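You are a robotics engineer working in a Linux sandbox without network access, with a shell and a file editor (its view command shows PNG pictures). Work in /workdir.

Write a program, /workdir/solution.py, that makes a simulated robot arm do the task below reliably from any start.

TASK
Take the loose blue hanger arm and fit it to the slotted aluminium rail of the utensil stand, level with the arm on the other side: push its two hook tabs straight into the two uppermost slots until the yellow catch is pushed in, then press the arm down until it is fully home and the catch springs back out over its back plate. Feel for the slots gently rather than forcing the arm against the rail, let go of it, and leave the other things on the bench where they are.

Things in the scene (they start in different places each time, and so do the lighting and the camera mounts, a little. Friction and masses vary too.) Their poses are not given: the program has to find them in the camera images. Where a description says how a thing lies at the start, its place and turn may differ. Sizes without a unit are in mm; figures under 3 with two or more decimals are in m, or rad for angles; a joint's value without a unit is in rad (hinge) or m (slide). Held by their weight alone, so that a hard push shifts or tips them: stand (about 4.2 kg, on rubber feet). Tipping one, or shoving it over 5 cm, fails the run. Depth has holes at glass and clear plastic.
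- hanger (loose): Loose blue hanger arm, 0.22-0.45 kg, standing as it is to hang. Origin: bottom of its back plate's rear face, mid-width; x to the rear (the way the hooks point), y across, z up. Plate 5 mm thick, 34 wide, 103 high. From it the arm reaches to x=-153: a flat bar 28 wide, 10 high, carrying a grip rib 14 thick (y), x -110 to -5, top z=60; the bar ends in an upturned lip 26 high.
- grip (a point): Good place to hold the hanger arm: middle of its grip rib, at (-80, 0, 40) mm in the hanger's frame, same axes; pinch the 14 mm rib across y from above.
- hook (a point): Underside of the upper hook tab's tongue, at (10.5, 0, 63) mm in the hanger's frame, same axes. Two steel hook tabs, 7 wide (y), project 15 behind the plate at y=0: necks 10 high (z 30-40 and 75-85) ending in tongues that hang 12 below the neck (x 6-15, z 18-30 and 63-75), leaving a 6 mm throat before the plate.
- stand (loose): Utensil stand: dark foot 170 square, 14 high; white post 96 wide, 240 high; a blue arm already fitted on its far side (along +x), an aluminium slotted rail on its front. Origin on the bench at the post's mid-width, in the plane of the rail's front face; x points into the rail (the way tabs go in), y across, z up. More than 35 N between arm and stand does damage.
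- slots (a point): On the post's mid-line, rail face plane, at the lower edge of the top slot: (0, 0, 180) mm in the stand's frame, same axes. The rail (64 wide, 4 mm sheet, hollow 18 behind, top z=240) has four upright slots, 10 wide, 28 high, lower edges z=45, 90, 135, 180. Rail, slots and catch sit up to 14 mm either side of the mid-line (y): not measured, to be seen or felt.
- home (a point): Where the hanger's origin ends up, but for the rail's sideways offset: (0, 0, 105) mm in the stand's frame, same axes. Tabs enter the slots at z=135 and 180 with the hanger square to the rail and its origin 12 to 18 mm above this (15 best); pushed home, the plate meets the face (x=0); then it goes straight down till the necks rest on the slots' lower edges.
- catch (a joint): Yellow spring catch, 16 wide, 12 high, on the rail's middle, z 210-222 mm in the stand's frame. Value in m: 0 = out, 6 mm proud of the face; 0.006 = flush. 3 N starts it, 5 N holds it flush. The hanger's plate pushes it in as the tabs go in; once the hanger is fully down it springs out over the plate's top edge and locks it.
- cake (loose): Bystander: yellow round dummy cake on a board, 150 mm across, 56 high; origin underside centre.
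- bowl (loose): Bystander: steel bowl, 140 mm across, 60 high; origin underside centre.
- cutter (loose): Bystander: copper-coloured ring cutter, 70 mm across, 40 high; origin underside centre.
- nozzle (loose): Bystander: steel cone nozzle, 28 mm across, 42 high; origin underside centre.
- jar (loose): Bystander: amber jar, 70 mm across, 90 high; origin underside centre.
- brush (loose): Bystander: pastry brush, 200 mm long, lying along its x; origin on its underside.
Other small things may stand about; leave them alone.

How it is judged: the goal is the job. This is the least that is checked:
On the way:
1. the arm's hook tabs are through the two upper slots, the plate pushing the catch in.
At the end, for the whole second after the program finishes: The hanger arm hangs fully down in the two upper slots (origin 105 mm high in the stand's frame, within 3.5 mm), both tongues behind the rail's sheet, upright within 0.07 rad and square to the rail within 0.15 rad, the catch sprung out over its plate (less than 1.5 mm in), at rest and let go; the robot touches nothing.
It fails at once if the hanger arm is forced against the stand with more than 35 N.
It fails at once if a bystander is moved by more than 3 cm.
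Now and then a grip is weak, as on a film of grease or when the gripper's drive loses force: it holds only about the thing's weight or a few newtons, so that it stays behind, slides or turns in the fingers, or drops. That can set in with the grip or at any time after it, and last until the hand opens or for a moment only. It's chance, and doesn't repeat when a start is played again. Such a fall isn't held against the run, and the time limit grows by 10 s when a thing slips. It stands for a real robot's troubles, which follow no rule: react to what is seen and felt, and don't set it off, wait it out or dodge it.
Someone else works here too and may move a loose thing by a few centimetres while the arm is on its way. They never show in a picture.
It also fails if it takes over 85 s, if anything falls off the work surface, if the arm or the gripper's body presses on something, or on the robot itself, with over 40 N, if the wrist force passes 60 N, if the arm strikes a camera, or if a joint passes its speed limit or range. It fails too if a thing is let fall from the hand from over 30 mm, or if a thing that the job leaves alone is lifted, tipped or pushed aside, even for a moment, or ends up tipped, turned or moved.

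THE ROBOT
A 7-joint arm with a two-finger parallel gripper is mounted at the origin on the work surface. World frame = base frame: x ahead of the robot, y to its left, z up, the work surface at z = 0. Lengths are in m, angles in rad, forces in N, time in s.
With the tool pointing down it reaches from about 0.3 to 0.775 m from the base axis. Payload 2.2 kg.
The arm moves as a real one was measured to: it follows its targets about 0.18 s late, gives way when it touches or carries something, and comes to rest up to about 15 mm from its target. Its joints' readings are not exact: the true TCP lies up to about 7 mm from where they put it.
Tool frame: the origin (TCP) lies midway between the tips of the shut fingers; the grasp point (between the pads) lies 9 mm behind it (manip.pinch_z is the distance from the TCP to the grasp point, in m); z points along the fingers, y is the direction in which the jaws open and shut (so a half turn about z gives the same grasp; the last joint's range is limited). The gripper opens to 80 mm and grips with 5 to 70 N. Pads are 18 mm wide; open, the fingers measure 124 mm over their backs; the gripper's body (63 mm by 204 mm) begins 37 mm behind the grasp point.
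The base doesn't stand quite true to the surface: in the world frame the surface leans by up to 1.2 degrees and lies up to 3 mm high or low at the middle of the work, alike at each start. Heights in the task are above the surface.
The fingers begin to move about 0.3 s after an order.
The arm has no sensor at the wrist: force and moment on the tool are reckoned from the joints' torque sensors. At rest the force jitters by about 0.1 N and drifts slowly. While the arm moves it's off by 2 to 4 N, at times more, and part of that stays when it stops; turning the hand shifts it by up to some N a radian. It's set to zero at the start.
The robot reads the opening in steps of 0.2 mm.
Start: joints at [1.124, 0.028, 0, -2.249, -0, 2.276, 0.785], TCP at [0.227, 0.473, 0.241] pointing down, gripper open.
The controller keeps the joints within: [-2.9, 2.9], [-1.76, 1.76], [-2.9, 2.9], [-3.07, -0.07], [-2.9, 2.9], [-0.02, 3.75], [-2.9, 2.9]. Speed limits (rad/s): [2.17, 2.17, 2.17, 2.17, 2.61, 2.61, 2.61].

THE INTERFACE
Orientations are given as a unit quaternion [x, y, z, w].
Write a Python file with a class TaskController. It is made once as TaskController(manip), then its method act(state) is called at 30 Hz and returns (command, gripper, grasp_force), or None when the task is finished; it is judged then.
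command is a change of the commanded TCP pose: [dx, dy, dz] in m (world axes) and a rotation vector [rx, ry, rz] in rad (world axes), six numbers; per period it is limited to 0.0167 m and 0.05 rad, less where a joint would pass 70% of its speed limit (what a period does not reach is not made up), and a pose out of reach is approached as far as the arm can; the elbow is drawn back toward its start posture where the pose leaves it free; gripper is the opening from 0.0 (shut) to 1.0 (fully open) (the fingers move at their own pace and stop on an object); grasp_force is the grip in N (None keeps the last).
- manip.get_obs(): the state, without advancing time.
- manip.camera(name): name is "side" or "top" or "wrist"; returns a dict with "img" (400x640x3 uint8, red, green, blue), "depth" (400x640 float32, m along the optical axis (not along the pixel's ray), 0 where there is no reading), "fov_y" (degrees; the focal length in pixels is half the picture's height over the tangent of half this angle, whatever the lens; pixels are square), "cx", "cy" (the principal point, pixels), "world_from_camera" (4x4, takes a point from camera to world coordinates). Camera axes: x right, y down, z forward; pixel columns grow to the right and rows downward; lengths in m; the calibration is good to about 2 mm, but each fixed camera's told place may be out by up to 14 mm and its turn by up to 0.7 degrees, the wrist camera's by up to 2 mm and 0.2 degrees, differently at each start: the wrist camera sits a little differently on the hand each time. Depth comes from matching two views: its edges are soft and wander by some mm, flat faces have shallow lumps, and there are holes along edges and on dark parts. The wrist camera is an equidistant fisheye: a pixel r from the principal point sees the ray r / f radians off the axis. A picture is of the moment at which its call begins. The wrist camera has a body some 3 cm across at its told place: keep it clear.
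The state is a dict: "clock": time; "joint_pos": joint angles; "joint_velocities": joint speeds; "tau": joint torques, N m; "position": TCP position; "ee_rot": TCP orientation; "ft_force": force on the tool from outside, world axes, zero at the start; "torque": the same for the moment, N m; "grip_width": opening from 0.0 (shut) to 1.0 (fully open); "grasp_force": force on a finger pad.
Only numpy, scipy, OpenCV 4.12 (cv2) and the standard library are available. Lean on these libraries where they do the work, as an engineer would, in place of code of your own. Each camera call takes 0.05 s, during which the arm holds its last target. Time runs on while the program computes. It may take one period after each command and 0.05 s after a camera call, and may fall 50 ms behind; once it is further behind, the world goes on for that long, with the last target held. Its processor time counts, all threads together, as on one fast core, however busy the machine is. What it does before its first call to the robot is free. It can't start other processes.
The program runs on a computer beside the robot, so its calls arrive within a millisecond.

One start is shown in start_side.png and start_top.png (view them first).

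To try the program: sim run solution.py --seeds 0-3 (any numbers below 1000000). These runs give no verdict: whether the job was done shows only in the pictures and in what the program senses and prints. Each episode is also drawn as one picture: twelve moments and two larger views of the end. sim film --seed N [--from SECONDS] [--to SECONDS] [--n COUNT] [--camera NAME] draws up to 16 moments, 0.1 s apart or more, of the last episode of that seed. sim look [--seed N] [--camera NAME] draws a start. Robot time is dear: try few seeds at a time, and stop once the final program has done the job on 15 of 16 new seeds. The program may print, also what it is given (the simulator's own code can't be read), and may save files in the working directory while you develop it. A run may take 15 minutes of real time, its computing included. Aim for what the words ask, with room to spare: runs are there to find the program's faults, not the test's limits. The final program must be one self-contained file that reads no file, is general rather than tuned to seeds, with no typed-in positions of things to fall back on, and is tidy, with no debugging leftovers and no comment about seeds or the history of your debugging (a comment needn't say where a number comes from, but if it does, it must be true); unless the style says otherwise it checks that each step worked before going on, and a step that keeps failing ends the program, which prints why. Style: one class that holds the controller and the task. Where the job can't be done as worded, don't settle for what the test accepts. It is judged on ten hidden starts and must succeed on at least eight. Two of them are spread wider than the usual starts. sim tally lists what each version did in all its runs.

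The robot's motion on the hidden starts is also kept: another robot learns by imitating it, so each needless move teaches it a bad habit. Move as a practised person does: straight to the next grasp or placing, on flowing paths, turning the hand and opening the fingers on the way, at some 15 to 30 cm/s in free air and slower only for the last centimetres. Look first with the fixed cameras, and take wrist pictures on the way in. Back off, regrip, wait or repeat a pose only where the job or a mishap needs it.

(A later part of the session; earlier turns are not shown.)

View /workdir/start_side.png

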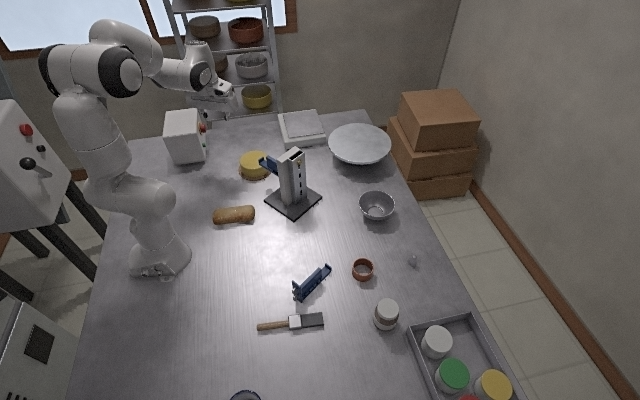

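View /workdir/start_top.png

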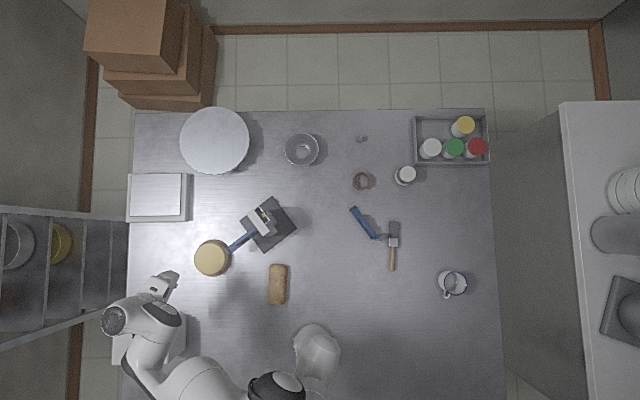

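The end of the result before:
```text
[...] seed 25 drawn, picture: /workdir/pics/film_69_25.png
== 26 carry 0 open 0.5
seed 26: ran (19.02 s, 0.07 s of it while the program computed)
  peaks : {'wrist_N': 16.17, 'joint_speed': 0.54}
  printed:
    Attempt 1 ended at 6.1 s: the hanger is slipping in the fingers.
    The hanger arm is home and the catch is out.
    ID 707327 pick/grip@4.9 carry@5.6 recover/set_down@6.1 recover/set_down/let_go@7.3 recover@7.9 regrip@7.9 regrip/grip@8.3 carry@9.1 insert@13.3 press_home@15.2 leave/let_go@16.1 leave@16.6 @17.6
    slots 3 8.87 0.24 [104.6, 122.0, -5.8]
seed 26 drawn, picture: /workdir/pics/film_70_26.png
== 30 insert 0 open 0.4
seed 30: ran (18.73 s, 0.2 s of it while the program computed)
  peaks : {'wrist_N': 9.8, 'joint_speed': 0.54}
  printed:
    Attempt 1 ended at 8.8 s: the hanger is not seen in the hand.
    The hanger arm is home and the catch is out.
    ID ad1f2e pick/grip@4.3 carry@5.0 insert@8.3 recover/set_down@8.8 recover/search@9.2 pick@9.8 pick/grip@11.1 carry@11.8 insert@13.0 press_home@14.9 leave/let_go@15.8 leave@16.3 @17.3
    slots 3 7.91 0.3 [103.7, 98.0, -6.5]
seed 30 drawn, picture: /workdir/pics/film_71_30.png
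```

```bash
cd /workdir; sim film --seed 30 --from 8.3 --to 17.5 --n 12 --camera wrist; cp $(ls -t pics/* | head -1) m.png; sed -n '1,640p' solution.py
```

```bash
cd /workdir; sed -n '285,345p' solution.py; echo ......; sed -n '/def leave/,$p' solution.py; awk 'length>100{print FILENAME":"NR": "length}' solution.py | wc -l; grep -n dbg solution.py
```

View /workdir/m.png

```text
picture: /workdir/pics/part_2_30.png
"""Fit the loose hanger arm into the two top slots of the utensil stand's rail.

The fixed cameras give rough places. Wrist pictures, taken on the move, give the
hanger's pose (on the bench, then in the hand), the stand's pose and the rail's
sideways offset. Motions are sums of overlapping smooth strokes, followed by a
servo that makes up for the arm's sag and joint friction and limits its push.

A frame is a 4x4 matrix. A pose is the tool's [x, y, z, yaw, pitch, roll], with
pitch and roll zero when it points down and the yaw not wrapped.
"""
from collections import deque
from itertools import chain, product
from types import SimpleNamespace

import cv2
import numpy as np
from scipy import ndimage
from scipy.optimize import least_squares
from scipy.spatial import cKDTree
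from scipy.spatial.transform import Rotation

cv2.setNumThreads(1)

# Shapes, as boxes [x0, x1, y0, y1, z0, z1] in their own frames.
HANGER = np.array([[-5, 0, -17, 17, 0, 103],             # back plate
                   [-153, -5, -14, 14, 0, 10],           # bar
                   [-110, -5, -7, 7, 10, 60],            # rib
                   [-153, -148, -14, 14, 0, 26]]) / 1e3  # lip
HANGER_MARKS = np.array([[-135, 0, 10], [-100, 0, 60], [-80, 0, 60]]) / 1e3  # must be seen
TABS = np.array([[0, 15, -3.5, 3.5, 18, 85]]) / 1e3
STAND = np.array([[-48, 122, -85, 85, 0, 14],            # foot
                  [0, 52, -48, 48, 0, 240],              # rail and post
                  [52, 205, -28, 28, 105, 165]]) / 1e3   # fitted arm
HAND = np.array([[-10, 10, -36, 36, -20, 0],             # finger tips, part open
                 [-12, 12, -46, 46, -46, -20],           # fingers
                 [-32, 32, -102, 102, -112, -46],        # body
                 [-45, 45, -45, 45, -200, -112],         # wrist
                 [32, 97, -20, 20, -112, -74]]) / 1e3    # camera
POST_X, POST_TOP = 0.037, 0.240      # the foot is centred under the post
FOOT_HALF, FOOT_TOP, FOOT_BEVEL = 0.085, 0.014, 0.001
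RAIL_HALF, CATCH_Z = 0.032, 0.216
RIB_WIDTH, PLATE_THICKNESS, TAB_LENGTH = 0.014, 0.005, 0.015
ENTRY_Z, HOME_Z = 0.120, 0.105       # heights of the hanger's origin on the stand
CARRY_Z = 0.145                      # clears the bystanders

# Robot.
PERIOD, LAG = 1 / 30, 0.21
LINKS = ((0, 0.333, 0), (0, 0, -1), (0, 0.316, 1), (0.0825, 0, 1),
         (-0.0825, 0.384, -1), (0, 0, 1), (0.088, 0.2192, 1))  # a, d, sin(alpha)
JOINT_LOW = np.array([-2.8, -1.7, -2.8, -3.0, -2.8, 0.1, -2.85])   # with margins
JOINT_HIGH = np.array([2.8, 1.7, 2.8, -0.8, 2.8, 3.65, 2.8])
JOINT_STEP = 0.62 * PERIOD * np.array([2.17] * 4 + [2.61] * 3)
TOOL_STIFFNESS = np.diag([300.0] * 3 + [10.0] * 3)
JOINT_STIFFNESS = np.diag([40.0, 30, 50, 25, 35, 25, 10])
JOINT_FRICTION = np.array([0.55, 0.75, 0.63, 1.24, 0.97, 0.55, 0.4])
MAX_BIAS = np.repeat([0.05, 0.4], 3)
SPEED, TURN_RATE = 0.20, 1.0         # means over a stroke; peaks are 1.5 times these
MAX_OPENING, PART_OPEN, GRIP_FORCE = 0.080, 0.046, 70.0
PINCH_Z = 0.0088
DOWN = np.array([0.0, 0.0, -1.0])    # a direction
UP = np.eye(6)[2]                    # a change of pose

# Task.
GRASP_PLACES = [(x, z) for z in (0.046, 0.052, 0.057) for x in (-0.068, -0.082, -0.096)]
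GRASP_LEANS = (0, 0.1, 0.2, 0.3, 0.4, 0.5, 0.6, 0.7)
ROLL_PINCHES = ((-0.0025, 0.010, 0.099), (-0.1505, 0.007, 0.025))   # plate, lip
FEEL_FORCE, SEAT_FORCE, PRESS_FORCE, BUMP_FORCE = 5.0, 9.0, 13.0, 11.0
SWEEPS = np.array([(2.5, 0), (-2.5, 0), (4, 2), (-4, 2), (5, -2.5), (-5, -2.5),
                   (7, 0), (-7, 0)]) / 1e3   # y, z about the place where the slots were seen
ATTEMPTS = 5


def frame(xyz=(0, 0, 0), rotvec=(0, 0, 0)):
    result = np.eye(4)
    result[:3, :3] = cv2.Rodrigues(np.array(rotvec, float))[0]
    result[:3, 3] = xyz
    return result


def to_world(where, points):
    return points @ where[:3, :3].T + where[:3, 3]


def to_local(where, points):
    return (points - where[:3, 3]) @ where[:3, :3]


def relative(base, other):
    return np.linalg.inv(base) @ other


def twist(start, end):
    """Shift and rotation vector, in world axes, from one frame to another."""
    turn = Rotation.from_matrix(end[:3, :3] @ start[:3, :3].T).as_rotvec()
    return np.r_[end[:3, 3] - start[:3, 3], turn]


def twisted(start, change):
    result = frame(rotvec=change[3:]) @ start
    result[:3, 3] = start[:3, 3] + change[:3]
    return result


def heading(where):
    return np.arctan2(where[1, 0], where[0, 0])


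def middle_yaw(where):
    """The tool's yaw at a place when the last joint is in the middle of its range."""
    return np.arctan2(where[1, 3], where[0, 3]) + np.pi / 4


def frame_of(pose):
    turn = Rotation.from_euler("ZYX", pose[3:] + [0, 0, np.pi])
    return frame(pose[:3], turn.as_rotvec())


def pose_of(tool, near_yaw):
    yaw, pitch, roll = Rotation.from_matrix(tool[:3, :3] * [1, -1, -1]).as_euler("ZYX")
    yaw += 2 * np.pi * round((near_yaw - yaw) / (2 * np.pi))
    return np.r_[tool[:3, 3], yaw, pitch, roll]


def box_distance(points, boxes):
    """Signed distance from points to a union of boxes."""
    points = points[..., None, :]
    gap = np.maximum(boxes[:, 0::2] - points, points - boxes[:, 1::2])
    outside = np.linalg.norm(np.maximum(gap, 0), axis=-1)
    return (outside + np.minimum(gap.max(-1), 0)).min(-1)


def faces_toward(boxes, eye):
    """The faces of some boxes that are turned to a point, as flat boxes."""
    faces = []
    for box, side in product(boxes, range(6)):
        if (eye[side // 2] > box[side]) == side % 2:
            faces.append(box.copy())
            faces[-1][side ^ 1] = box[side]
    return np.array(faces)


def box_points(boxes, spacing=0.04):
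    """A coarse grid of points that fills some boxes."""
    return np.array([point for box in boxes for point in product(
        *(np.linspace(a, b, 2 + int((b - a) / spacing)) for a, b in box.reshape(3, 2)))])


def thinned(points, count):
    return points[np.random.default_rng(0).permutation(len(points))[:count]]


def grown(mask, radius):
    """A mask dilated by some pixels, or eroded if their number is negative."""
    operation = cv2.dilate if radius > 0 else cv2.erode
    return operation(mask.view(np.uint8), np.ones((2 * abs(radius) + 1,) * 2, np.uint8)) > 0


def blobs(mask, gap):
    """Up to four of a mask's largest parts, largest first, bridging small gaps."""
    labels = cv2.connectedComponents(grown(mask, gap).view(np.uint8))[1]
    sizes = np.bincount(labels[mask])
    return [mask & (labels == i) for i in np.argsort(-sizes)[:4] if sizes[i] >= 30]


def kinematics(joints):
    """The tool's frame and Jacobian."""
    link, links = np.eye(4), []
    for (a, d, s), angle in zip(LINKS, joints):
        c, cos, sin = 1 - abs(s), np.cos(angle), np.sin(angle)
        link = link @ np.array([[cos, -sin, 0, a], [sin * c, cos * c, -s, -s * d],
                                [sin * s, cos * s, c, c * d], [0, 0, 0, 1]])
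        links.append(link)
    axes, origins = np.array(links)[:, :3, 2:].transpose(2, 0, 1)
    jacobian = np.c_[np.cross(axes, origins[-1] - origins), axes].T
    return link @ frame(rotvec=(0, 0, -np.pi / 4)), jacobian


def reachable(pose, spare=0.0):
    """Whether the arm, elbow upright, holds a pose well inside its joints' ranges."""
    bearing = np.arctan2(pose[1], pose[0])
    joints = np.array([bearing, 0.4, 0, -1.9, 0, 2.3, bearing + np.pi / 4 - pose[3]])
    target = frame_of(pose)
    for _ in range(12):
        tool, jacobian = kinematics(joints)
        error = twist(tool, target)
        if np.abs(error).max() < 2e-3:
            return bool(np.all((joints > JOINT_LOW + spare) & (joints < JOINT_HIGH - spare)))
        jacobian[:, 2] = 0
        step = np.linalg.lstsq(jacobian, error, rcond=None)[0]
        joints += step / max(1, np.abs(step).max() / 0.5)
    return False


def duration(change):
    """Time for a free-air stroke; short ones are slower, to keep them gentle."""
    length, turn = np.linalg.norm(change[:3]), np.linalg.norm(change[3:])
    return max(length / SPEED, 2.3 * length ** 0.5, turn / TURN_RATE, turn ** 0.5, 0.25)


def remaining(strokes, time):
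    """What is left at some time of strokes (start time, duration, change of pose)."""
    left = np.zeros(6)
    for start, span, change in strokes:
        done = min(max((time - start) / span, 0), 1)
        left += change * (1 - done * done * (3 - 2 * done))
    return left


class TaskController:
    def __init__(self, manip):
        self.hand_points = box_points(HAND)
        self.hanger_points = box_points(np.r_[HANGER, TABS])
        self.manip = manip
        self.state = manip.get_obs()
        self.tool = self.measured_tool()
        self.force = np.zeros(3)

        self.time = 0.0
        self.goal = pose_of(self.tool, self.state["joint_pos"][0])
        self.strokes = []
        self.history = deque(maxlen=12)
        self.haste = 1.0
        self.commanded = self.tool
        self.bias = np.zeros(6)       # the servo's integral term
        self.free_bias = np.zeros(6)
        self.drag = np.zeros(7)       # the way each joint is being moved, -1 to 1
        self.push_limits = []         # (direction, newtons) not to be passed
        self.free_force = np.zeros(3)  # the force reading's drifting zero
        self.opening = MAX_OPENING

        self.rays = {}
        self.camera_mount = None
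        self.clutter = None           # where on the bench something stands
        self.hanger = None            # its frame when last seen out of the hand
        self.fallen = False
        self.held = None              # its frame in the tool's, while gripped
        self.steady_held = None       # the same, just after gripping or the last slip
        self.slips = 0
        self.aim = None               # where in the rail's frame the hanger is headed
        self.grasp = None             # the tool's frame in the hanger's, as planned
        self.stand = None
        self.stand_seen = None        # the last wrist view that gave the stand's pose
        self.rail_offsets = []        # the rail's sideways offset in each view of it
        self.script = self.run()

    # ------------------------------------------------------------------ motion

    def act(self, state):
        self.state = state
        self.tool = self.measured_tool()
        self.force += 0.4 * (state["ft_force"] - self.force)
        if not self.push_limits:
            self.free_force += 0.06 * (self.force - self.free_force)
            self.free_bias = self.bias.copy()
        self.history.append(np.r_[state["clock"] - PERIOD, self.planned()])
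        try:
            next(self.script)
        except StopIteration:
            return None
        except RuntimeError as reason:
            print(f"Stopped: {reason}.")
            return None
        return self.servo(), self.opening / MAX_OPENING, GRIP_FORCE

    def measured_tool(self):
        return frame(self.state["position"], Rotation.from_quat(self.state["ee_rot"]).as_rotvec())

    def planned(self):
        return self.goal - remaining(self.strokes, self.time)

    def servo(self):
        """This period's command: the plan, PI feedback and friction feed-forward."""
        jacobian = kinematics(self.state["joint_pos"])[1]
        inverse = np.linalg.pinv(jacobian)

        def load(step):
            """A step as a share of what one period allows."""
            return max(np.linalg.norm(step[:3]) / 0.0165, np.linalg.norm(step[3:]) / 0.0495,
                       np.abs(inverse @ step / JOINT_STEP).max())

        before, span = frame_of(self.planned()), self.haste * PERIOD
        ahead = frame_of(self.goal - remaining(self.strokes, self.time + span))
        self.time += span / max(1, load(twist(before, ahead)) / 0.9)
        self.haste = 1.0
        self.strokes = [s for s in self.strokes if s[0] + s[1] > self.time]
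        plan = frame_of(self.planned())

        times, *values = np.transpose(self.history)
        past = self.state["clock"] - LAG + np.array([-0.06, 0, 0.06])
        expected = np.array([np.interp(past, times, value).mean() for value in values])
        error = twist(self.tool, frame_of(expected))
        if self.held is not None:   # it is the tabs that have to be in place
            tabs = to_world(self.tool @ self.held, TABS.reshape(3, 2).mean(1))
            error[:3] += np.cross(error[3:], tabs - self.tool[:3, 3])
        for direction, limit in self.push_limits:
            allowed = 0.002 * (limit - self.push(direction))
            error[:3] -= direction * max(error[:3] @ direction - allowed, 0)
        self.bias = np.clip(self.bias + 2.7 * PERIOD * error, -MAX_BIAS, MAX_BIAS)

        elbow = (np.eye(7) - inverse @ jacobian) @ self.state["joint_velocities"] * PERIOD
        turning = np.clip((inverse @ twist(before, plan) + elbow) / 0.001, -0.3, 0.3)
        self.drag = np.clip(self.drag + turning, -1, 1)
        stiffness = jacobian.T @ TOOL_STIFFNESS @ jacobian + JOINT_STIFFNESS
        friction = jacobian @ np.linalg.solve(stiffness, JOINT_FRICTION * self.drag)

        step = twist(self.commanded, twisted(plan, self.bias + 0.35 * error + friction))
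        step /= max(1, load(step))
        self.commanded = twisted(self.commanded, step)
        return step

    def push(self, direction):
        """How hard the tool presses along a direction."""
        return (self.free_force - self.force) @ direction

    def add_stroke(self, change, span=None, delay=0.0):
        span = span or duration(change)
        self.strokes.append((self.time + delay, span, change))
        self.goal = self.goal + change
        return self.time + delay + span

    def go(self, tool, span=None):
        """Blend in a stroke that ends at this tool frame; returns when it will end."""
        return self.add_stroke(pose_of(tool, self.goal[3]) - self.goal, span)

    def halt(self):
        self.goal, self.strokes = self.planned(), []

    def wait(self, seconds, until=lambda: False):
        """Let time pass; returns whether the condition came true."""
        end = self.time + seconds
        while self.time < end and not until():
            yield
        return until()

    def finger_gap(self):
        return self.state["grip_width"] * MAX_OPENING

    def stand_clearance(self, pose):
        points = self.hand_points
        if self.held is not None:
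            points = np.r_[points, to_world(self.held, self.hanger_points)]
        return box_distance(to_world(relative(self.stand, frame_of(pose)), points), STAND).min()

    def travel(self, end, height, margin):
        """Start an arc to a pose: up, across at about this height, down.

        It is the most direct of some arcs that keeps a margin to the stand.
        Returns when it will end.
        """
        start = self.goal
        margin = min(margin, min(map(self.stand_clearance, (start, end))) - 0.003)
        across = (end - start) * (1 - UP)
        away = (start + end)[:2] / 2 - self.stand[:2, 3]
        away = np.r_[away / np.linalg.norm(away), 0, 0, 0, 0]
< truncated lines 356-381 >
...ws it."""
        shot = self.manip.camera(name)
        depth, camera = shot["depth"], shot["world_from_camera"]
        focal = len(depth) / 2 / np.tan(np.radians(shot["fov_y"]) / 2)
        if name not in self.rays:
            rows, columns = np.indices(depth.shape)
            x, y = (columns - shot["cx"]) / focal, (rows - shot["cy"]) / focal
            angle = np.hypot(x, y) + 1e-9
            stretch = np.tan(angle) / angle if name == "wrist" else 1
            self.rays[name] = np.dstack([x * stretch, y * stretch, x * 0 + 1]).astype(np.float32)
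        view = SimpleNamespace(image=shot["img"], depth=depth, rays=self.rays[name], camera=camera,
                               focal=focal, centre=(shot["cx"], shot["cy"]), time=self.time, tool=None)
        if name == "wrist":
            if self.camera_mount is None:
                self.camera_mount = relative(self.tool, camera)
            view.tool = camera @ np.linalg.inv(self.camera_mount)
        cloud = view.rays * depth[..., None]

        sample = to_world(camera, cloud[::5, ::5].reshape(-1, 3))
        reach = np.hypot(sample[:, 0], sample[:, 1])
        low = (np.abs(sample[:, 2]) < 0.04) & (sample[:, 0] > 0.1) & (reach < 0.9)
        if low.sum() < 100:
            raise RuntimeError(f"the {name} camera does not show the bench")
        terms, heights = np.c_[sample[low, :2], np.ones(low.sum())], sample[low, 2]
        plane = np.array([0, 0, np.median(heights)])
        for band in (0.02, 0.01, 0.006, 0.004, 0.003):
            flat = np.abs(terms @ plane - heights) < band
            plane = np.linalg.lstsq(terms[flat], heights[flat], rcond=None)[0]
        view.bench = frame((0, 0, plane[2]), (plane[1], -plane[0], 0))
        view.points = cv2.transform(cloud, relative(view.bench, camera)[:3])
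        view.height = view.points[..., 2].copy()

        white = np.median(view.image[::5, ::5].reshape(-1, 3)[low][flat], axis=0)
        red, green, blue = (channel * np.float32(white.mean() / level)
                            for channel, level in zip(cv2.split(cv2.blur(view.image, (3, 3))), white))
        view.raised = (depth > 0) & (cv2.medianBlur(view.height, 3) > 0.006)
        view.raised &= np.hypot(view.points[..., 0], view.points[..., 1]) < 0.9
        view.blue = view.raised & (blue > 1.2 * red + 3) & (blue > 1.08 * green)
        view.bluish = view.raised & (blue > 1.04 * red + 1) & (blue > green)  # blue under glare
        view.yellow = view.raised & (np.minimum(red, green) > 1.3 * blue + 4)
        return view

    def glance(self):
        """Take a wrist picture on the move, with longer steps around it to bridge its pause."""
        self.haste = 1.6
        yield
        self.haste = 1.6
        return self.look("wrist")

    @staticmethod
    def fit_hanger(points, eye, start, freedoms, scale):
        """Move a hanger frame, along some of its six freedoms, onto points seen from eye.

        Returns the frame and the share of the points that it explains.
        """
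        middle = np.array([-0.075, 0, 0.03])
        local = to_local(start, points) - middle
        faces = faces_toward(HANGER, to_local(start, eye))
        basis = np.eye(6)[list(freedoms)] * np.repeat([1, 15], 3)

        def misfit(values):
            change = values @ basis
            return box_distance(to_local(frame(change[:3], change[3:]), local) + middle, faces)

        fit = least_squares(misfit, np.zeros(len(basis)), loss="soft_l1", f_scale=scale / 3,
                            x_scale=0.01, ftol=1e-3, max_nfev=12)
        change = fit.x @ basis
        found = start @ frame(middle + change[:3], change[3:]) @ frame(-middle)
        return found, np.mean(np.exp(-0.5 * (fit.fun / scale) ** 2))

    def find_hanger(self, view, scale):
        """The loose hanger's frame, or None. After a fall it may lean or lie on its side."""
        upright = not self.fallen or (self.hanger is not None and self.hanger[2, 2] > 0.8)
        rolls = (0,) if upright else (0, np.pi / 2, -np.pi / 2)
        eye = to_local(view.bench, view.camera[:3, 3])
        low = view.bluish & (view.height < 0.11)
        if self.stand is not None:
            local = to_local(relative(view.bench, self.stand), view.points[low])
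            low[low] = (box_distance(local * (1, 1, 0), STAND[:1]) > 0.02) | (view.height[low] > 0.019) | view.blue[low]
        best, best_share = None, 0.5
        for blob in chain(blobs(view.bluish & low, 1), blobs(view.blue & low, 2)):
            if best_share > 0.8:
                break
            points = thinned(view.points[blob], 250).astype(float)
            centre = points[:, :2].mean(0)
            axes = np.linalg.svd(points[:, :2] - centre, full_matrices=False)[2]
            length, width = np.ptp(np.percentile(points[:, :2] @ axes.T, (3, 97), axis=0), axis=0)
            if not (0.06 < length < 0.19 and width < 0.75 * length and np.median(points[:, 2]) < 0.075):
                continue
            for roll, flip in product(rolls, (0, np.pi)):
                yaw = np.arctan2(axes[0, 1], axes[0, 0]) + flip
                start = (frame((*centre, 0.016 if roll else 0.03), (0, 0, yaw))
                         @ frame(rotvec=(roll, 0, 0)) @ frame((0.07, 0, -0.03)))
                start = start @ frame((np.percentile(to_local(start, points)[:, 0], 1) - HANGER[1, 0], 0, 0))
                found, share = self.fit_hanger(points, eye, start, (0, 2, 4) if roll else (0, 1, 5), scale)
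                if self.fallen and view.tool is not None and 0.3 < share < 0.85:
                    leaning, better = self.fit_hanger(points, eye, found, range(6), scale)
                    if better > share + 0.06:
                        found, share = leaning, better
                if cKDTree(points).query(to_world(found, HANGER_MARKS))[0].max() > 0.008 + scale:
                    continue
                found = view.bench @ found
                if self.hanger is not None and np.linalg.norm(twist(self.hanger, found)[3:]) > 1:
                    share -= 0.2
                if share > best_share:
                    best, best_share = found, share
        self.dbg_share = best_share
        return best

    def survey(self):
        """Find the hanger, the stand and the clutter with the fixed cameras."""
        for name in ("top", "side"):
            view = self.look(name)
            if self.clutter is None:
                others = view.raised & ~grown(view.blue & (view.height < 0.1), 4)
                self.clutter = cKDTree(view.points[grown(grown(others, -1), 1) & others][:, :2])
            arm = view.points[view.bluish & (np.abs(view.height - 0.142) < 0.033)][:, :2]
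            for blob in blobs(view.raised & (np.abs(view.height - POST_TOP) < 0.012), 1):
                post = view.points[blob][:, :2].mean(0)
                spokes = (arm - post)[np.abs(np.linalg.norm(arm - post, axis=1) - 0.12) < 0.07]
                if self.stand is None and len(spokes) > 20:
                    x, y = np.median(spokes / np.linalg.norm(spokes, axis=1)[:, None], axis=0)
                    self.stand = (view.bench @ frame((*post, 0), (0, 0, np.arctan2(y, x)))
                                  @ frame((-POST_X, 0, 0)))
            if self.hanger is None:
                self.hanger = self.find_hanger(view, 0.007)
            if self.hanger is not None and self.stand is not None:
                return
        raise RuntimeError("the fixed cameras do not show both the hanger and the stand")

    def track_stand(self, view):
        """Update the stand's frame from the outline of its foot and the rail's face."""
        prior = relative(view.bench, self.stand @ frame((POST_X, 0, 0)))
        prior = frame((*prior[:2, 3], 0), (0, 0, heading(prior)))
        level = np.rint(view.height / FOOT_TOP)
        bench, foot = level == 0, level == 1
        plateau = grown(np.abs(view.height - FOOT_TOP) < 0.003, -1)
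        rim = (grown(bench, 1) & grown(foot, 1) & (bench | foot) & grown(plateau, 6)
               & ~grown(view.blue | ((level > 1) & (view.depth > 0)), 4))
        rim = to_local(prior, view.points[rim])
        rim = rim[np.abs(rim[:, :2]).max(1) < FOOT_HALF + 0.07]
        if len(rim) < 60:
            return
        # A ray through the rim meets a near side half way up, or grazes a far side's top.
        eye = to_local(view.bench @ prior, view.camera[:3, 3])
        slope = (rim - eye) / (rim - eye)[:, 2:]
        rim = np.stack([eye + slope * (z - eye[2]) for z in (FOOT_TOP / 2, FOOT_TOP)])

        def sides(x, y, yaw):
            near, far = to_local(frame((x, y, 0), (0, 0, yaw)), rim)[..., :2]
            return (np.minimum(near, far + FOOT_BEVEL) - FOOT_HALF,
                    np.maximum(near, far - FOOT_BEVEL) + FOOT_HALF)

        guesses, shifts = [], np.linspace(-0.07, 0.07, 71)
        for yaw in np.linspace(-0.35, 0.35, 21):
            counts = [np.histogram(s, 71, (-0.071, 0.071))[0] for s in np.concatenate(sides(0, 0, yaw)).T]
            votes = ndimage.convolve1d(counts, (1, 2, 1)) + 50 * (np.abs(shifts) < 0.001)
            guesses.append((votes.max(1).prod(), *shifts[votes.argmax(1)], yaw))
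        values = np.array(max(guesses)[1:])

        tall = view.points[::3, ::3][np.abs(view.height[::3, ::3] - 0.11) < 0.085]
        tall = to_local(prior, tall)
        local = to_local(frame((*values[:2], 0), (0, 0, values[2])), tall)
        face = tall[(np.abs(local[:, 0] + POST_X) < 0.004) & (np.abs(local[:, 1]) < 0.016)]

        def misfit(values):
            high, low = sides(*values)
            sunk = to_local(frame((*values[:2], 0), (0, 0, values[2])), face)[:, 0] + POST_X
            return np.r_[np.maximum(high, -low).max(1), sunk]

        fit = least_squares(misfit, values, loss="cauchy", f_scale=0.0015, x_scale=(0.01, 0.01, 0.1),
                            ftol=1e-5, max_nfev=12)
        high, low = sides(*fit.x)
        fitting = np.abs(fit.fun[:len(high)]) < 0.002
        ends, flanks = np.bincount(np.maximum(high, -low).argmax(1)[fitting], minlength=2)
        if min(ends, flanks) < 60:
            # With the foot's front hidden, its sides can still confirm a known place.
            if self.stand_seen is None or flanks < 150 or abs(fit.x[1]) > 0.004:
                return
            fit.x[0] = 0
        found = view.bench @ prior @ frame((*fit.x[:2], 0), (0, 0, fit.x[2])) @ frame((-POST_X, 0, 0))
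        self.measure_rail(view, found)

        # The joints' errors change with posture, so only views from nearby are averaged.
        change, gain = twist(self.stand, found), 1.0
        if self.stand_seen is not None and np.linalg.norm(change[:3]) < 0.004:
            moved = np.linalg.norm(view.camera[:3, 3] - self.stand_seen.camera[:3, 3])
            gain = min(0.35 + moved / 0.12, 1.0)
        self.stand, self.stand_seen = twisted(self.stand, gain * change), view

    @staticmethod
    def cross_section(view, where, xs, ys, zs):
        """A wrist picture's colours along the y axis of a frame, averaged over x and z.

        Returns None if the patch is hidden or out of the picture.
        """
        patch = np.stack(np.meshgrid(xs, ys, zs), -1).reshape(len(ys), -1, 3)
        patch = to_world(relative(view.camera, where), patch)
        off_axis = np.hypot(patch[..., 0], patch[..., 1]) + 1e-9
        scale = view.focal * np.arctan2(off_axis, patch[..., 2]) / off_axis
        pixels = (patch[..., :2] * scale[..., None] + view.centre).astype(np.float32)
        depth = cv2.remap(view.depth, pixels, None, cv2.INTER_NEAREST, borderValue=1e-3)
        if patch[..., 2].min() < 0.03 or np.any((depth > 0) & (depth < patch[..., 2] - 0.015)):
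            return None
        return cv2.remap(view.image, pixels, None, cv2.INTER_LINEAR).mean(1)

    def measure_rail(self, view, stand):
        """Note the rail's sideways offset if one of its flanks is in view."""
        eye = to_local(stand, view.camera[:3, 3])
        tall = view.points[np.abs(view.height - 0.13) < 0.1]
        x, y, z = to_local(relative(view.bench, stand), tall).T
        for side in (1, -1):
            flank = (np.abs(x - 0.011) < 0.005) & (np.abs(y - side * RAIL_HALF) < 0.02)
            if eye[0] < 0.01 and flank.sum() > 60 and z[flank].std() > 0.006:
                low, middle, high = np.percentile(y[flank], (25, 50, 75))
                if high - low < 0.002 and side * (eye[1] - middle) > 0.06 * eye[0]:
                    self.rail_offsets.append(middle - side * RAIL_HALF)

    def track_held(self, view):
        """Update the hanger's frame in the hand; returns whether it was seen there."""
        close = (view.raised & (view.depth < 0.2))[::3, ::3]
        points = to_world(relative(view.tool, view.bench), view.points[::3, ::3][close])
        x, y, z = points.T
        off_hand = (z > -0.042) & (np.abs(y) < np.where((x > 0.016) | (z > 0.005), 0.012, 0.005))
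        points, blue = points[off_hand], view.blue[::3, ::3][close][off_hand]
        points = thinned(points[blue | (box_distance(to_local(self.held, points), HANGER) < 0.004)], 500)
        if len(points) < 100:
            return False
        held, share = self.fit_hanger(points, self.camera_mount[:3, 3], self.held, (0, 2, 4), 0.0015)
        self.dbg_share = share
        if share < 0.7:
            return False
        # The two edges of the bar's free end give the sideways place.
        across = np.linspace(-0.018, 0.018, 361)
        colours = self.cross_section(view, view.tool @ held, np.linspace(-0.14, -0.12, 30), across, HANGER[1, 5])
        if colours is not None:
            edge = np.linalg.norm(ndimage.gaussian_filter1d(colours, 3, axis=0, order=1), axis=1)
            held = held @ frame((0, across[140 + np.argmax(edge[:-280] * edge[280:])], 0))
        change = twist(self.held, held)
        steady = self.steady_held is not None and np.linalg.norm(change[:3]) < 0.0015
        self.held = twisted(self.held, 0.4 * change) if steady else held
        if self.steady_held is None:
            self.steady_held = held
        return True

    def rail(self):
        """The stand's frame, moved sideways onto the slots."""
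        return self.stand @ frame((0, np.median(self.rail_offsets or 0), 0))

    def obstacles(self, view, within):
        """Points of other things within some distance of the hanger, in the world."""
        depth, window = cv2.medianBlur(view.depth, 3), np.ones((5, 5), np.uint8)
        smooth = cv2.morphologyEx(depth, cv2.MORPH_GRADIENT, window) < 0.015
        mask = smooth & view.raised & (view.height > 0.02) & ~grown(view.blue, 3)
        points = to_world(view.bench, view.points[::4, ::4][mask[::4, ::4]])
        points = points[to_local(view.tool, points)[:, 2] > 0.01]
        gap = box_distance(to_local(self.hanger, points), np.r_[HANGER, TABS])
        return thinned(points[(gap > 0.008) & (gap < within)], int(3000 * within))

    # -------------------------------------------------------------------- task
```

```text
        self.strokes = [s for s in self.strokes if s[0] + s[1] > self.time]
        plan = frame_of(self.planned())

        times, *values = np.transpose(self.history)
        past = self.state["clock"] - LAG + np.array([-0.06, 0, 0.06])
        expected = np.array([np.interp(past, times, value).mean() for value in values])
        error = twist(self.tool, frame_of(expected))
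        if self.held is not None:   # it is the tabs that have to be in place
            tabs = to_world(self.tool @ self.held, TABS.reshape(3, 2).mean(1))
            error[:3] += np.cross(error[3:], tabs - self.tool[:3, 3])
        for direction, limit in self.push_limits:
            allowed = 0.002 * (limit - self.push(direction))
            error[:3] -= direction * max(error[:3] @ direction - allowed, 0)
        self.bias = np.clip(self.bias + 2.7 * PERIOD * error, -MAX_BIAS, MAX_BIAS)

        elbow = (np.eye(7) - inverse @ jacobian) @ self.state["joint_velocities"] * PERIOD
        turning = np.clip((inverse @ twist(before, plan) + elbow) / 0.001, -0.3, 0.3)
        self.drag = np.clip(self.drag + turning, -1, 1)
        stiffness = jacobian.T @ TOOL_STIFFNESS @ jacobian + JOINT_STIFFNESS
        friction = jacobian @ np.linalg.solve(stiffness, JOINT_FRICTION * self.drag)

        step = twist(self.commanded, twisted(plan, self.bias + 0.35 * error + friction))
        step /= max(1, load(step))
        self.commanded = twisted(self.commanded, step)
        return step

    def push(self, direction):
        """How hard the tool presses along a direction."""
        return (self.free_force - self.force) @ direction

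    def add_stroke(self, change, span=None, delay=0.0):
        span = span or duration(change)
        self.strokes.append((self.time + delay, span, change))
        self.goal = self.goal + change
        return self.time + delay + span

    def go(self, tool, span=None):
        """Blend in a stroke that ends at this tool frame; returns when it will end."""
        return self.add_stroke(pose_of(tool, self.goal[3]) - self.goal, span)

    def halt(self):
        self.goal, self.strokes = self.planned(), []

    def wait(self, seconds, until=lambda: False):
        """Let time pass; returns whether the condition came true."""
        end = self.time + seconds
        while self.time < end and not until():
            yield
        return until()

    def finger_gap(self):
        return self.state["grip_width"] * MAX_OPENING

    def stand_clearance(self, pose):
        points = self.hand_points
        if self.held is not None:
            points = np.r_[points, to_world(self.held, self.hanger_points)]
        return box_distance(to_world(relative(self.stand, frame_of(pose)), points), STAND).min()

    def travel(self, end, height, margin):
        """Start an arc to a pose: up, across at about this height, down.
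......
    def leave(self):
        """Let go, lift the hand away and see that the hanger is home under the catch."""
        yield from self.let_go()
        away = self.stand[:3, :3] @ (-0.012, 0, 0.125)
        yield from self.wait(self.add_stroke(np.r_[away, 0, 0, 0]) - self.time + LAG)
        view = self.look("wrist")
        self.track_stand(view)
        rail = relative(view.bench, self.rail())
        x, y, z = to_local(rail, view.points[view.raised & (view.height > 0.14)]).T
        rib = z[(np.abs(x + 0.025) < 0.013) & (np.abs(y) < 0.004)]
        if len(rib) < 30:
            self.hanger = None
            raise RuntimeError("the hanger is not on the rail")
        height = np.median(rib) - HANGER[2, 5]
        self.hanger = self.rail() @ frame((0, 0, height))
        catch = x[(np.abs(x) < 0.012) & (np.abs(y) < 0.005) & (np.abs(z - CATCH_Z) < 0.003)]
        self.dbg = (round(height * 1e3, 1), len(catch), round(np.median(catch) * 1e3, 1))
        if not -0.004 < height - HOME_Z < 0.002 or (len(catch) > 10 and np.median(catch) > -0.003):
            raise RuntimeError("the hanger is not locked under the catch")

    # ----------------------------------------------------------------- mishaps

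    def recover(self):
        """Get to where the job can be taken up again; returns the steps to do first."""
        self.halt()
        self.push_limits = []
        if self.held is not None and self.holding():
            yield from self.let_go() if self.hooked() else self.set_down()
        if self.held is not None:
            self.hanger, self.held, self.fallen = None, None, True
        self.opening = PART_OPEN
        if self.hanger is not None and self.hooked():
            return (self.regrip,)
        if self.hanger is not None and self.grasp is not None:
            self.hanger = self.find_hanger((yield from self.glance()), 0.003)
        if self.hanger is not None and self.grasp is not None:
            offset = twist(np.eye(4), relative(self.tool, self.hanger @ self.grasp))
            if np.all(np.abs(offset) < (0.03, 0.008, 0.025, 0.15, 0.7, 0.2)):
                return (self.regrip, self.carry, self.insert)
        yield from self.search()
        if self.hanger[2, 2] < 0.8:
            return (self.stand_up, self.pick, self.carry, self.insert)
        return (self.pick, self.carry, self.insert)

    def holding(self):
        return self.finger_gap() > RIB_WIDTH / 2

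    def hooked(self):
        """Whether the tongues are behind the rail's sheet."""
        return bool(np.all(np.abs(self.place() - (0, 0, HOME_Z)) < (0.005, 0.01, 0.009)))

    def regrip(self):
        """Take a fresh grip on the rib, which is between or just below the fingers."""
        yield from self.wait(1.0, lambda: self.finger_gap() > 2 * RIB_WIDTH)
        yield from self.guarded(self.go(self.hanger @ self.grasp))
        yield from self.grip()

    def free_spot(self):
        """The nearest frame on the bench at which the held hanger has room to stand."""
        hanger = relative(self.stand, frame_of(self.goal) @ self.held)
        below = self.stand @ frame((*hanger[:2, 3], 0), (0, 0, heading(hanger)))
        if np.linalg.norm(twist(below, self.hanger) * (1, 1, 1, 0.5, 0.5, 0.1)) < 0.04:
            return self.hanger
        shifts = np.array(list(product(np.linspace(-0.3, 0.3, 25), repeat=2)))
        placed = to_world(below, box_points(HANGER[1:2]))[::2, :2] + shifts[:, None]
        room = self.clutter.query(placed, distance_upper_bound=0.055)[0].min(1).clip(0, 0.055)
        awkward = np.abs(np.linalg.norm(placed.mean(1), axis=1) - 0.56) > 0.15
        cost = np.linalg.norm(shifts, axis=1) - 20 * room + awkward
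        return below @ frame(np.r_[shifts[cost.argmin()], 0] @ below[:3, :3] * (1, 1, 0))

    def set_down(self):
        """Stand the held hanger on the bench and let go, unless it drops on the way."""
        x, y, z = self.place()
        if abs(x) < 0.035 and abs(y) < 0.06 and z > 0.05:
            self.bias = self.free_bias
            self.go(self.tool, 0.25)
            back = np.r_[self.stand[:3, 0] * (-0.05 - x), 0, 0, 0]
            yield from self.wait(self.add_stroke(back) - self.time - 0.15)
        spot = self.free_spot()

        def above_spot():
            turned = np.clip(twist(self.grasp, np.linalg.inv(self.held))[4], -0.25, 0.35)
            for lean in (turned, 0):
                tool = twisted(self.grasp, lean * np.eye(6)[4])
                lowest = to_world(tool @ self.held, self.hanger_points)[:, 2].min()
                pose = pose_of(spot @ tool, self.goal[3]) + (0.012 - lowest) * UP
                if reachable(pose):
                    break
            return pose

        arrival = self.travel(above_spot(), 0, 0.02)
        while self.time < arrival - 0.2:
            yield from self.wait(0.15, lambda: self.bumped() or not self.holding())
            view = yield from self.glance()
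            if not self.holding():
                self.halt()
                return
            if self.bumped():
                self.halt()
                break
            if self.track_held(view):
                self.add_stroke(above_spot() - self.goal, max(arrival - self.time, 0.3))
        way = max(self.goal[2] - (spot @ self.grasp)[2, 3], 0) + 0.006
        self.push_limits = [(DOWN, 7)]
        arrival = self.add_stroke(-way * UP, 0.3 + way / 0.06)
        yield from self.wait(arrival + LAG - self.time, lambda: self.push(DOWN) > 6)
        yield from self.let_go()

    def search(self):
        """Find the hanger again once it has settled, lifting the hand if need be."""
        yield from self.wait(0.5)
        self.hanger, self.fallen = None, True
        hanger = self.find_hanger(self.look("wrist"), 0.003)
        if hanger is not None and hanger[2, 2] > 0.8:
            self.hanger = hanger
            return
        yield from self.wait(self.add_stroke(max(0.2 - self.goal[2], 0) * UP) - self.time + LAG)
        for name in ("wrist", "top", "side"):
            hanger = self.find_hanger(self.look(name), 0.003 if name == "wrist" else 0.007)
            if hanger is not None and name != "wrist":
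                middle = to_world(hanger, np.array([-0.07, 0, 0.03]))
                height = 0.2 if np.linalg.norm(middle - self.stand[:3, 3]) > 0.2 else 0.29
                above = np.r_[middle[:2], height, self.goal[3], 0, 0]
                if not reachable(above):
                    continue
                yield from self.guarded(self.travel(above, height, 0.03))
                hanger = self.find_hanger(self.look("wrist"), 0.003)
            if hanger is not None:
                self.hanger = hanger
                return
        raise RuntimeError("the hanger is not to be seen within reach")

    def plan_roll(self, obstacles):
        """A grasp of the lying hanger, and poses: before it, at it, and rolling it upright.

        The fingers pinch the top of the plate or of the lip; the hanger pivots on the bench.
        """
        side = np.sign(self.hanger[2, 1])
        plans = []
        for (x, y, z), tilt, jaw in product(ROLL_PINCHES, (0.75, 0.55, 0.35), (1, -1)):
            fingers, jaws = np.array([0, -side * np.cos(tilt), -np.sin(tilt)]), np.array([jaw, 0, 0])
            grasp = frame((x, side * y, z) + PINCH_Z * fingers)
            grasp[:3, :3] = np.c_[np.cross(jaws, fingers), jaws, fingers]
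            poses = self.roll_poses(grasp)
            tools = [frame_of(pose) for pose in poses]
            room = min(min(box_distance(to_local(tool, obstacles), HAND).min(initial=0.015),
                           self.stand_clearance(pose)) for tool, pose in zip(tools, poses))
            if room > 0.004:
                plans.append((abs(poses[0][3] - self.goal[3]) - 200 * room - 4 * tilt - 10 * z, grasp, poses))
        for _, grasp, poses in sorted(plans, key=lambda plan: plan[0]):
            if all(map(reachable, poses)):
                return grasp, poses
        raise RuntimeError("the hanger lies where the hand cannot roll it upright")

    def roll_poses(self, grasp):
        roll = np.arctan2(self.hanger[2, 1], self.hanger[2, 2])
        edge = np.array([0, -0.016 * np.sign(roll), 0])
        tools = [self.hanger @ grasp @ frame((0, 0, -0.07))]
        tools += [self.hanger @ frame(edge, (-angle, 0, 0)) @ frame(-edge) @ grasp
                  for angle in np.linspace(0, 0.94 * roll, 6)]
        yaw = pose_of(tools[0], middle_yaw(self.hanger))[3]
        return [pose_of(tool, yaw) for tool in tools]

    def stand_up(self):
        """Roll the hanger, lying on its side, back onto its bar."""
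        grasp, poses = self.plan_roll(self.obstacles(self.look("wrist"), 0.22))
        yield from self.guarded(self.travel(poses[0], 0.16, 0.03) + LAG)
        hanger = self.find_hanger(self.look("wrist"), 0.003)
        if hanger is not None and np.linalg.norm(twist(self.hanger, hanger)[3:]) < 0.3:
            self.hanger = hanger
            poses = self.roll_poses(grasp)
        yield from self.guarded(self.go(frame_of(poses[1]), 1.2))
        yield from self.close_on(PLATE_THICKNESS)
        self.push_limits = [(DOWN, 2)]
        for pose in poses[2:]:
            yield from self.guarded(self.go(frame_of(pose + 0.003 * UP), 0.7) - 0.35)
        yield from self.wait(0.35)
        self.opening = PART_OPEN
        yield from self.wait(1.0, lambda: self.finger_gap() > 0.02)
        self.hanger, self.push_limits = frame_of(self.goal) @ np.linalg.inv(grasp), []
        clear = frame((0, 0, 0.04)) @ frame_of(self.goal) @ frame((0, 0, -0.05))
        yield from self.guarded(self.go(clear) - 0.2)
14
486:        self.dbg_share = best_share
609:        self.dbg_share = share
912:        self.dbg = (round(height * 1e3, 1), len(catch), round(np.median(catch) * 1e3, 1))
```

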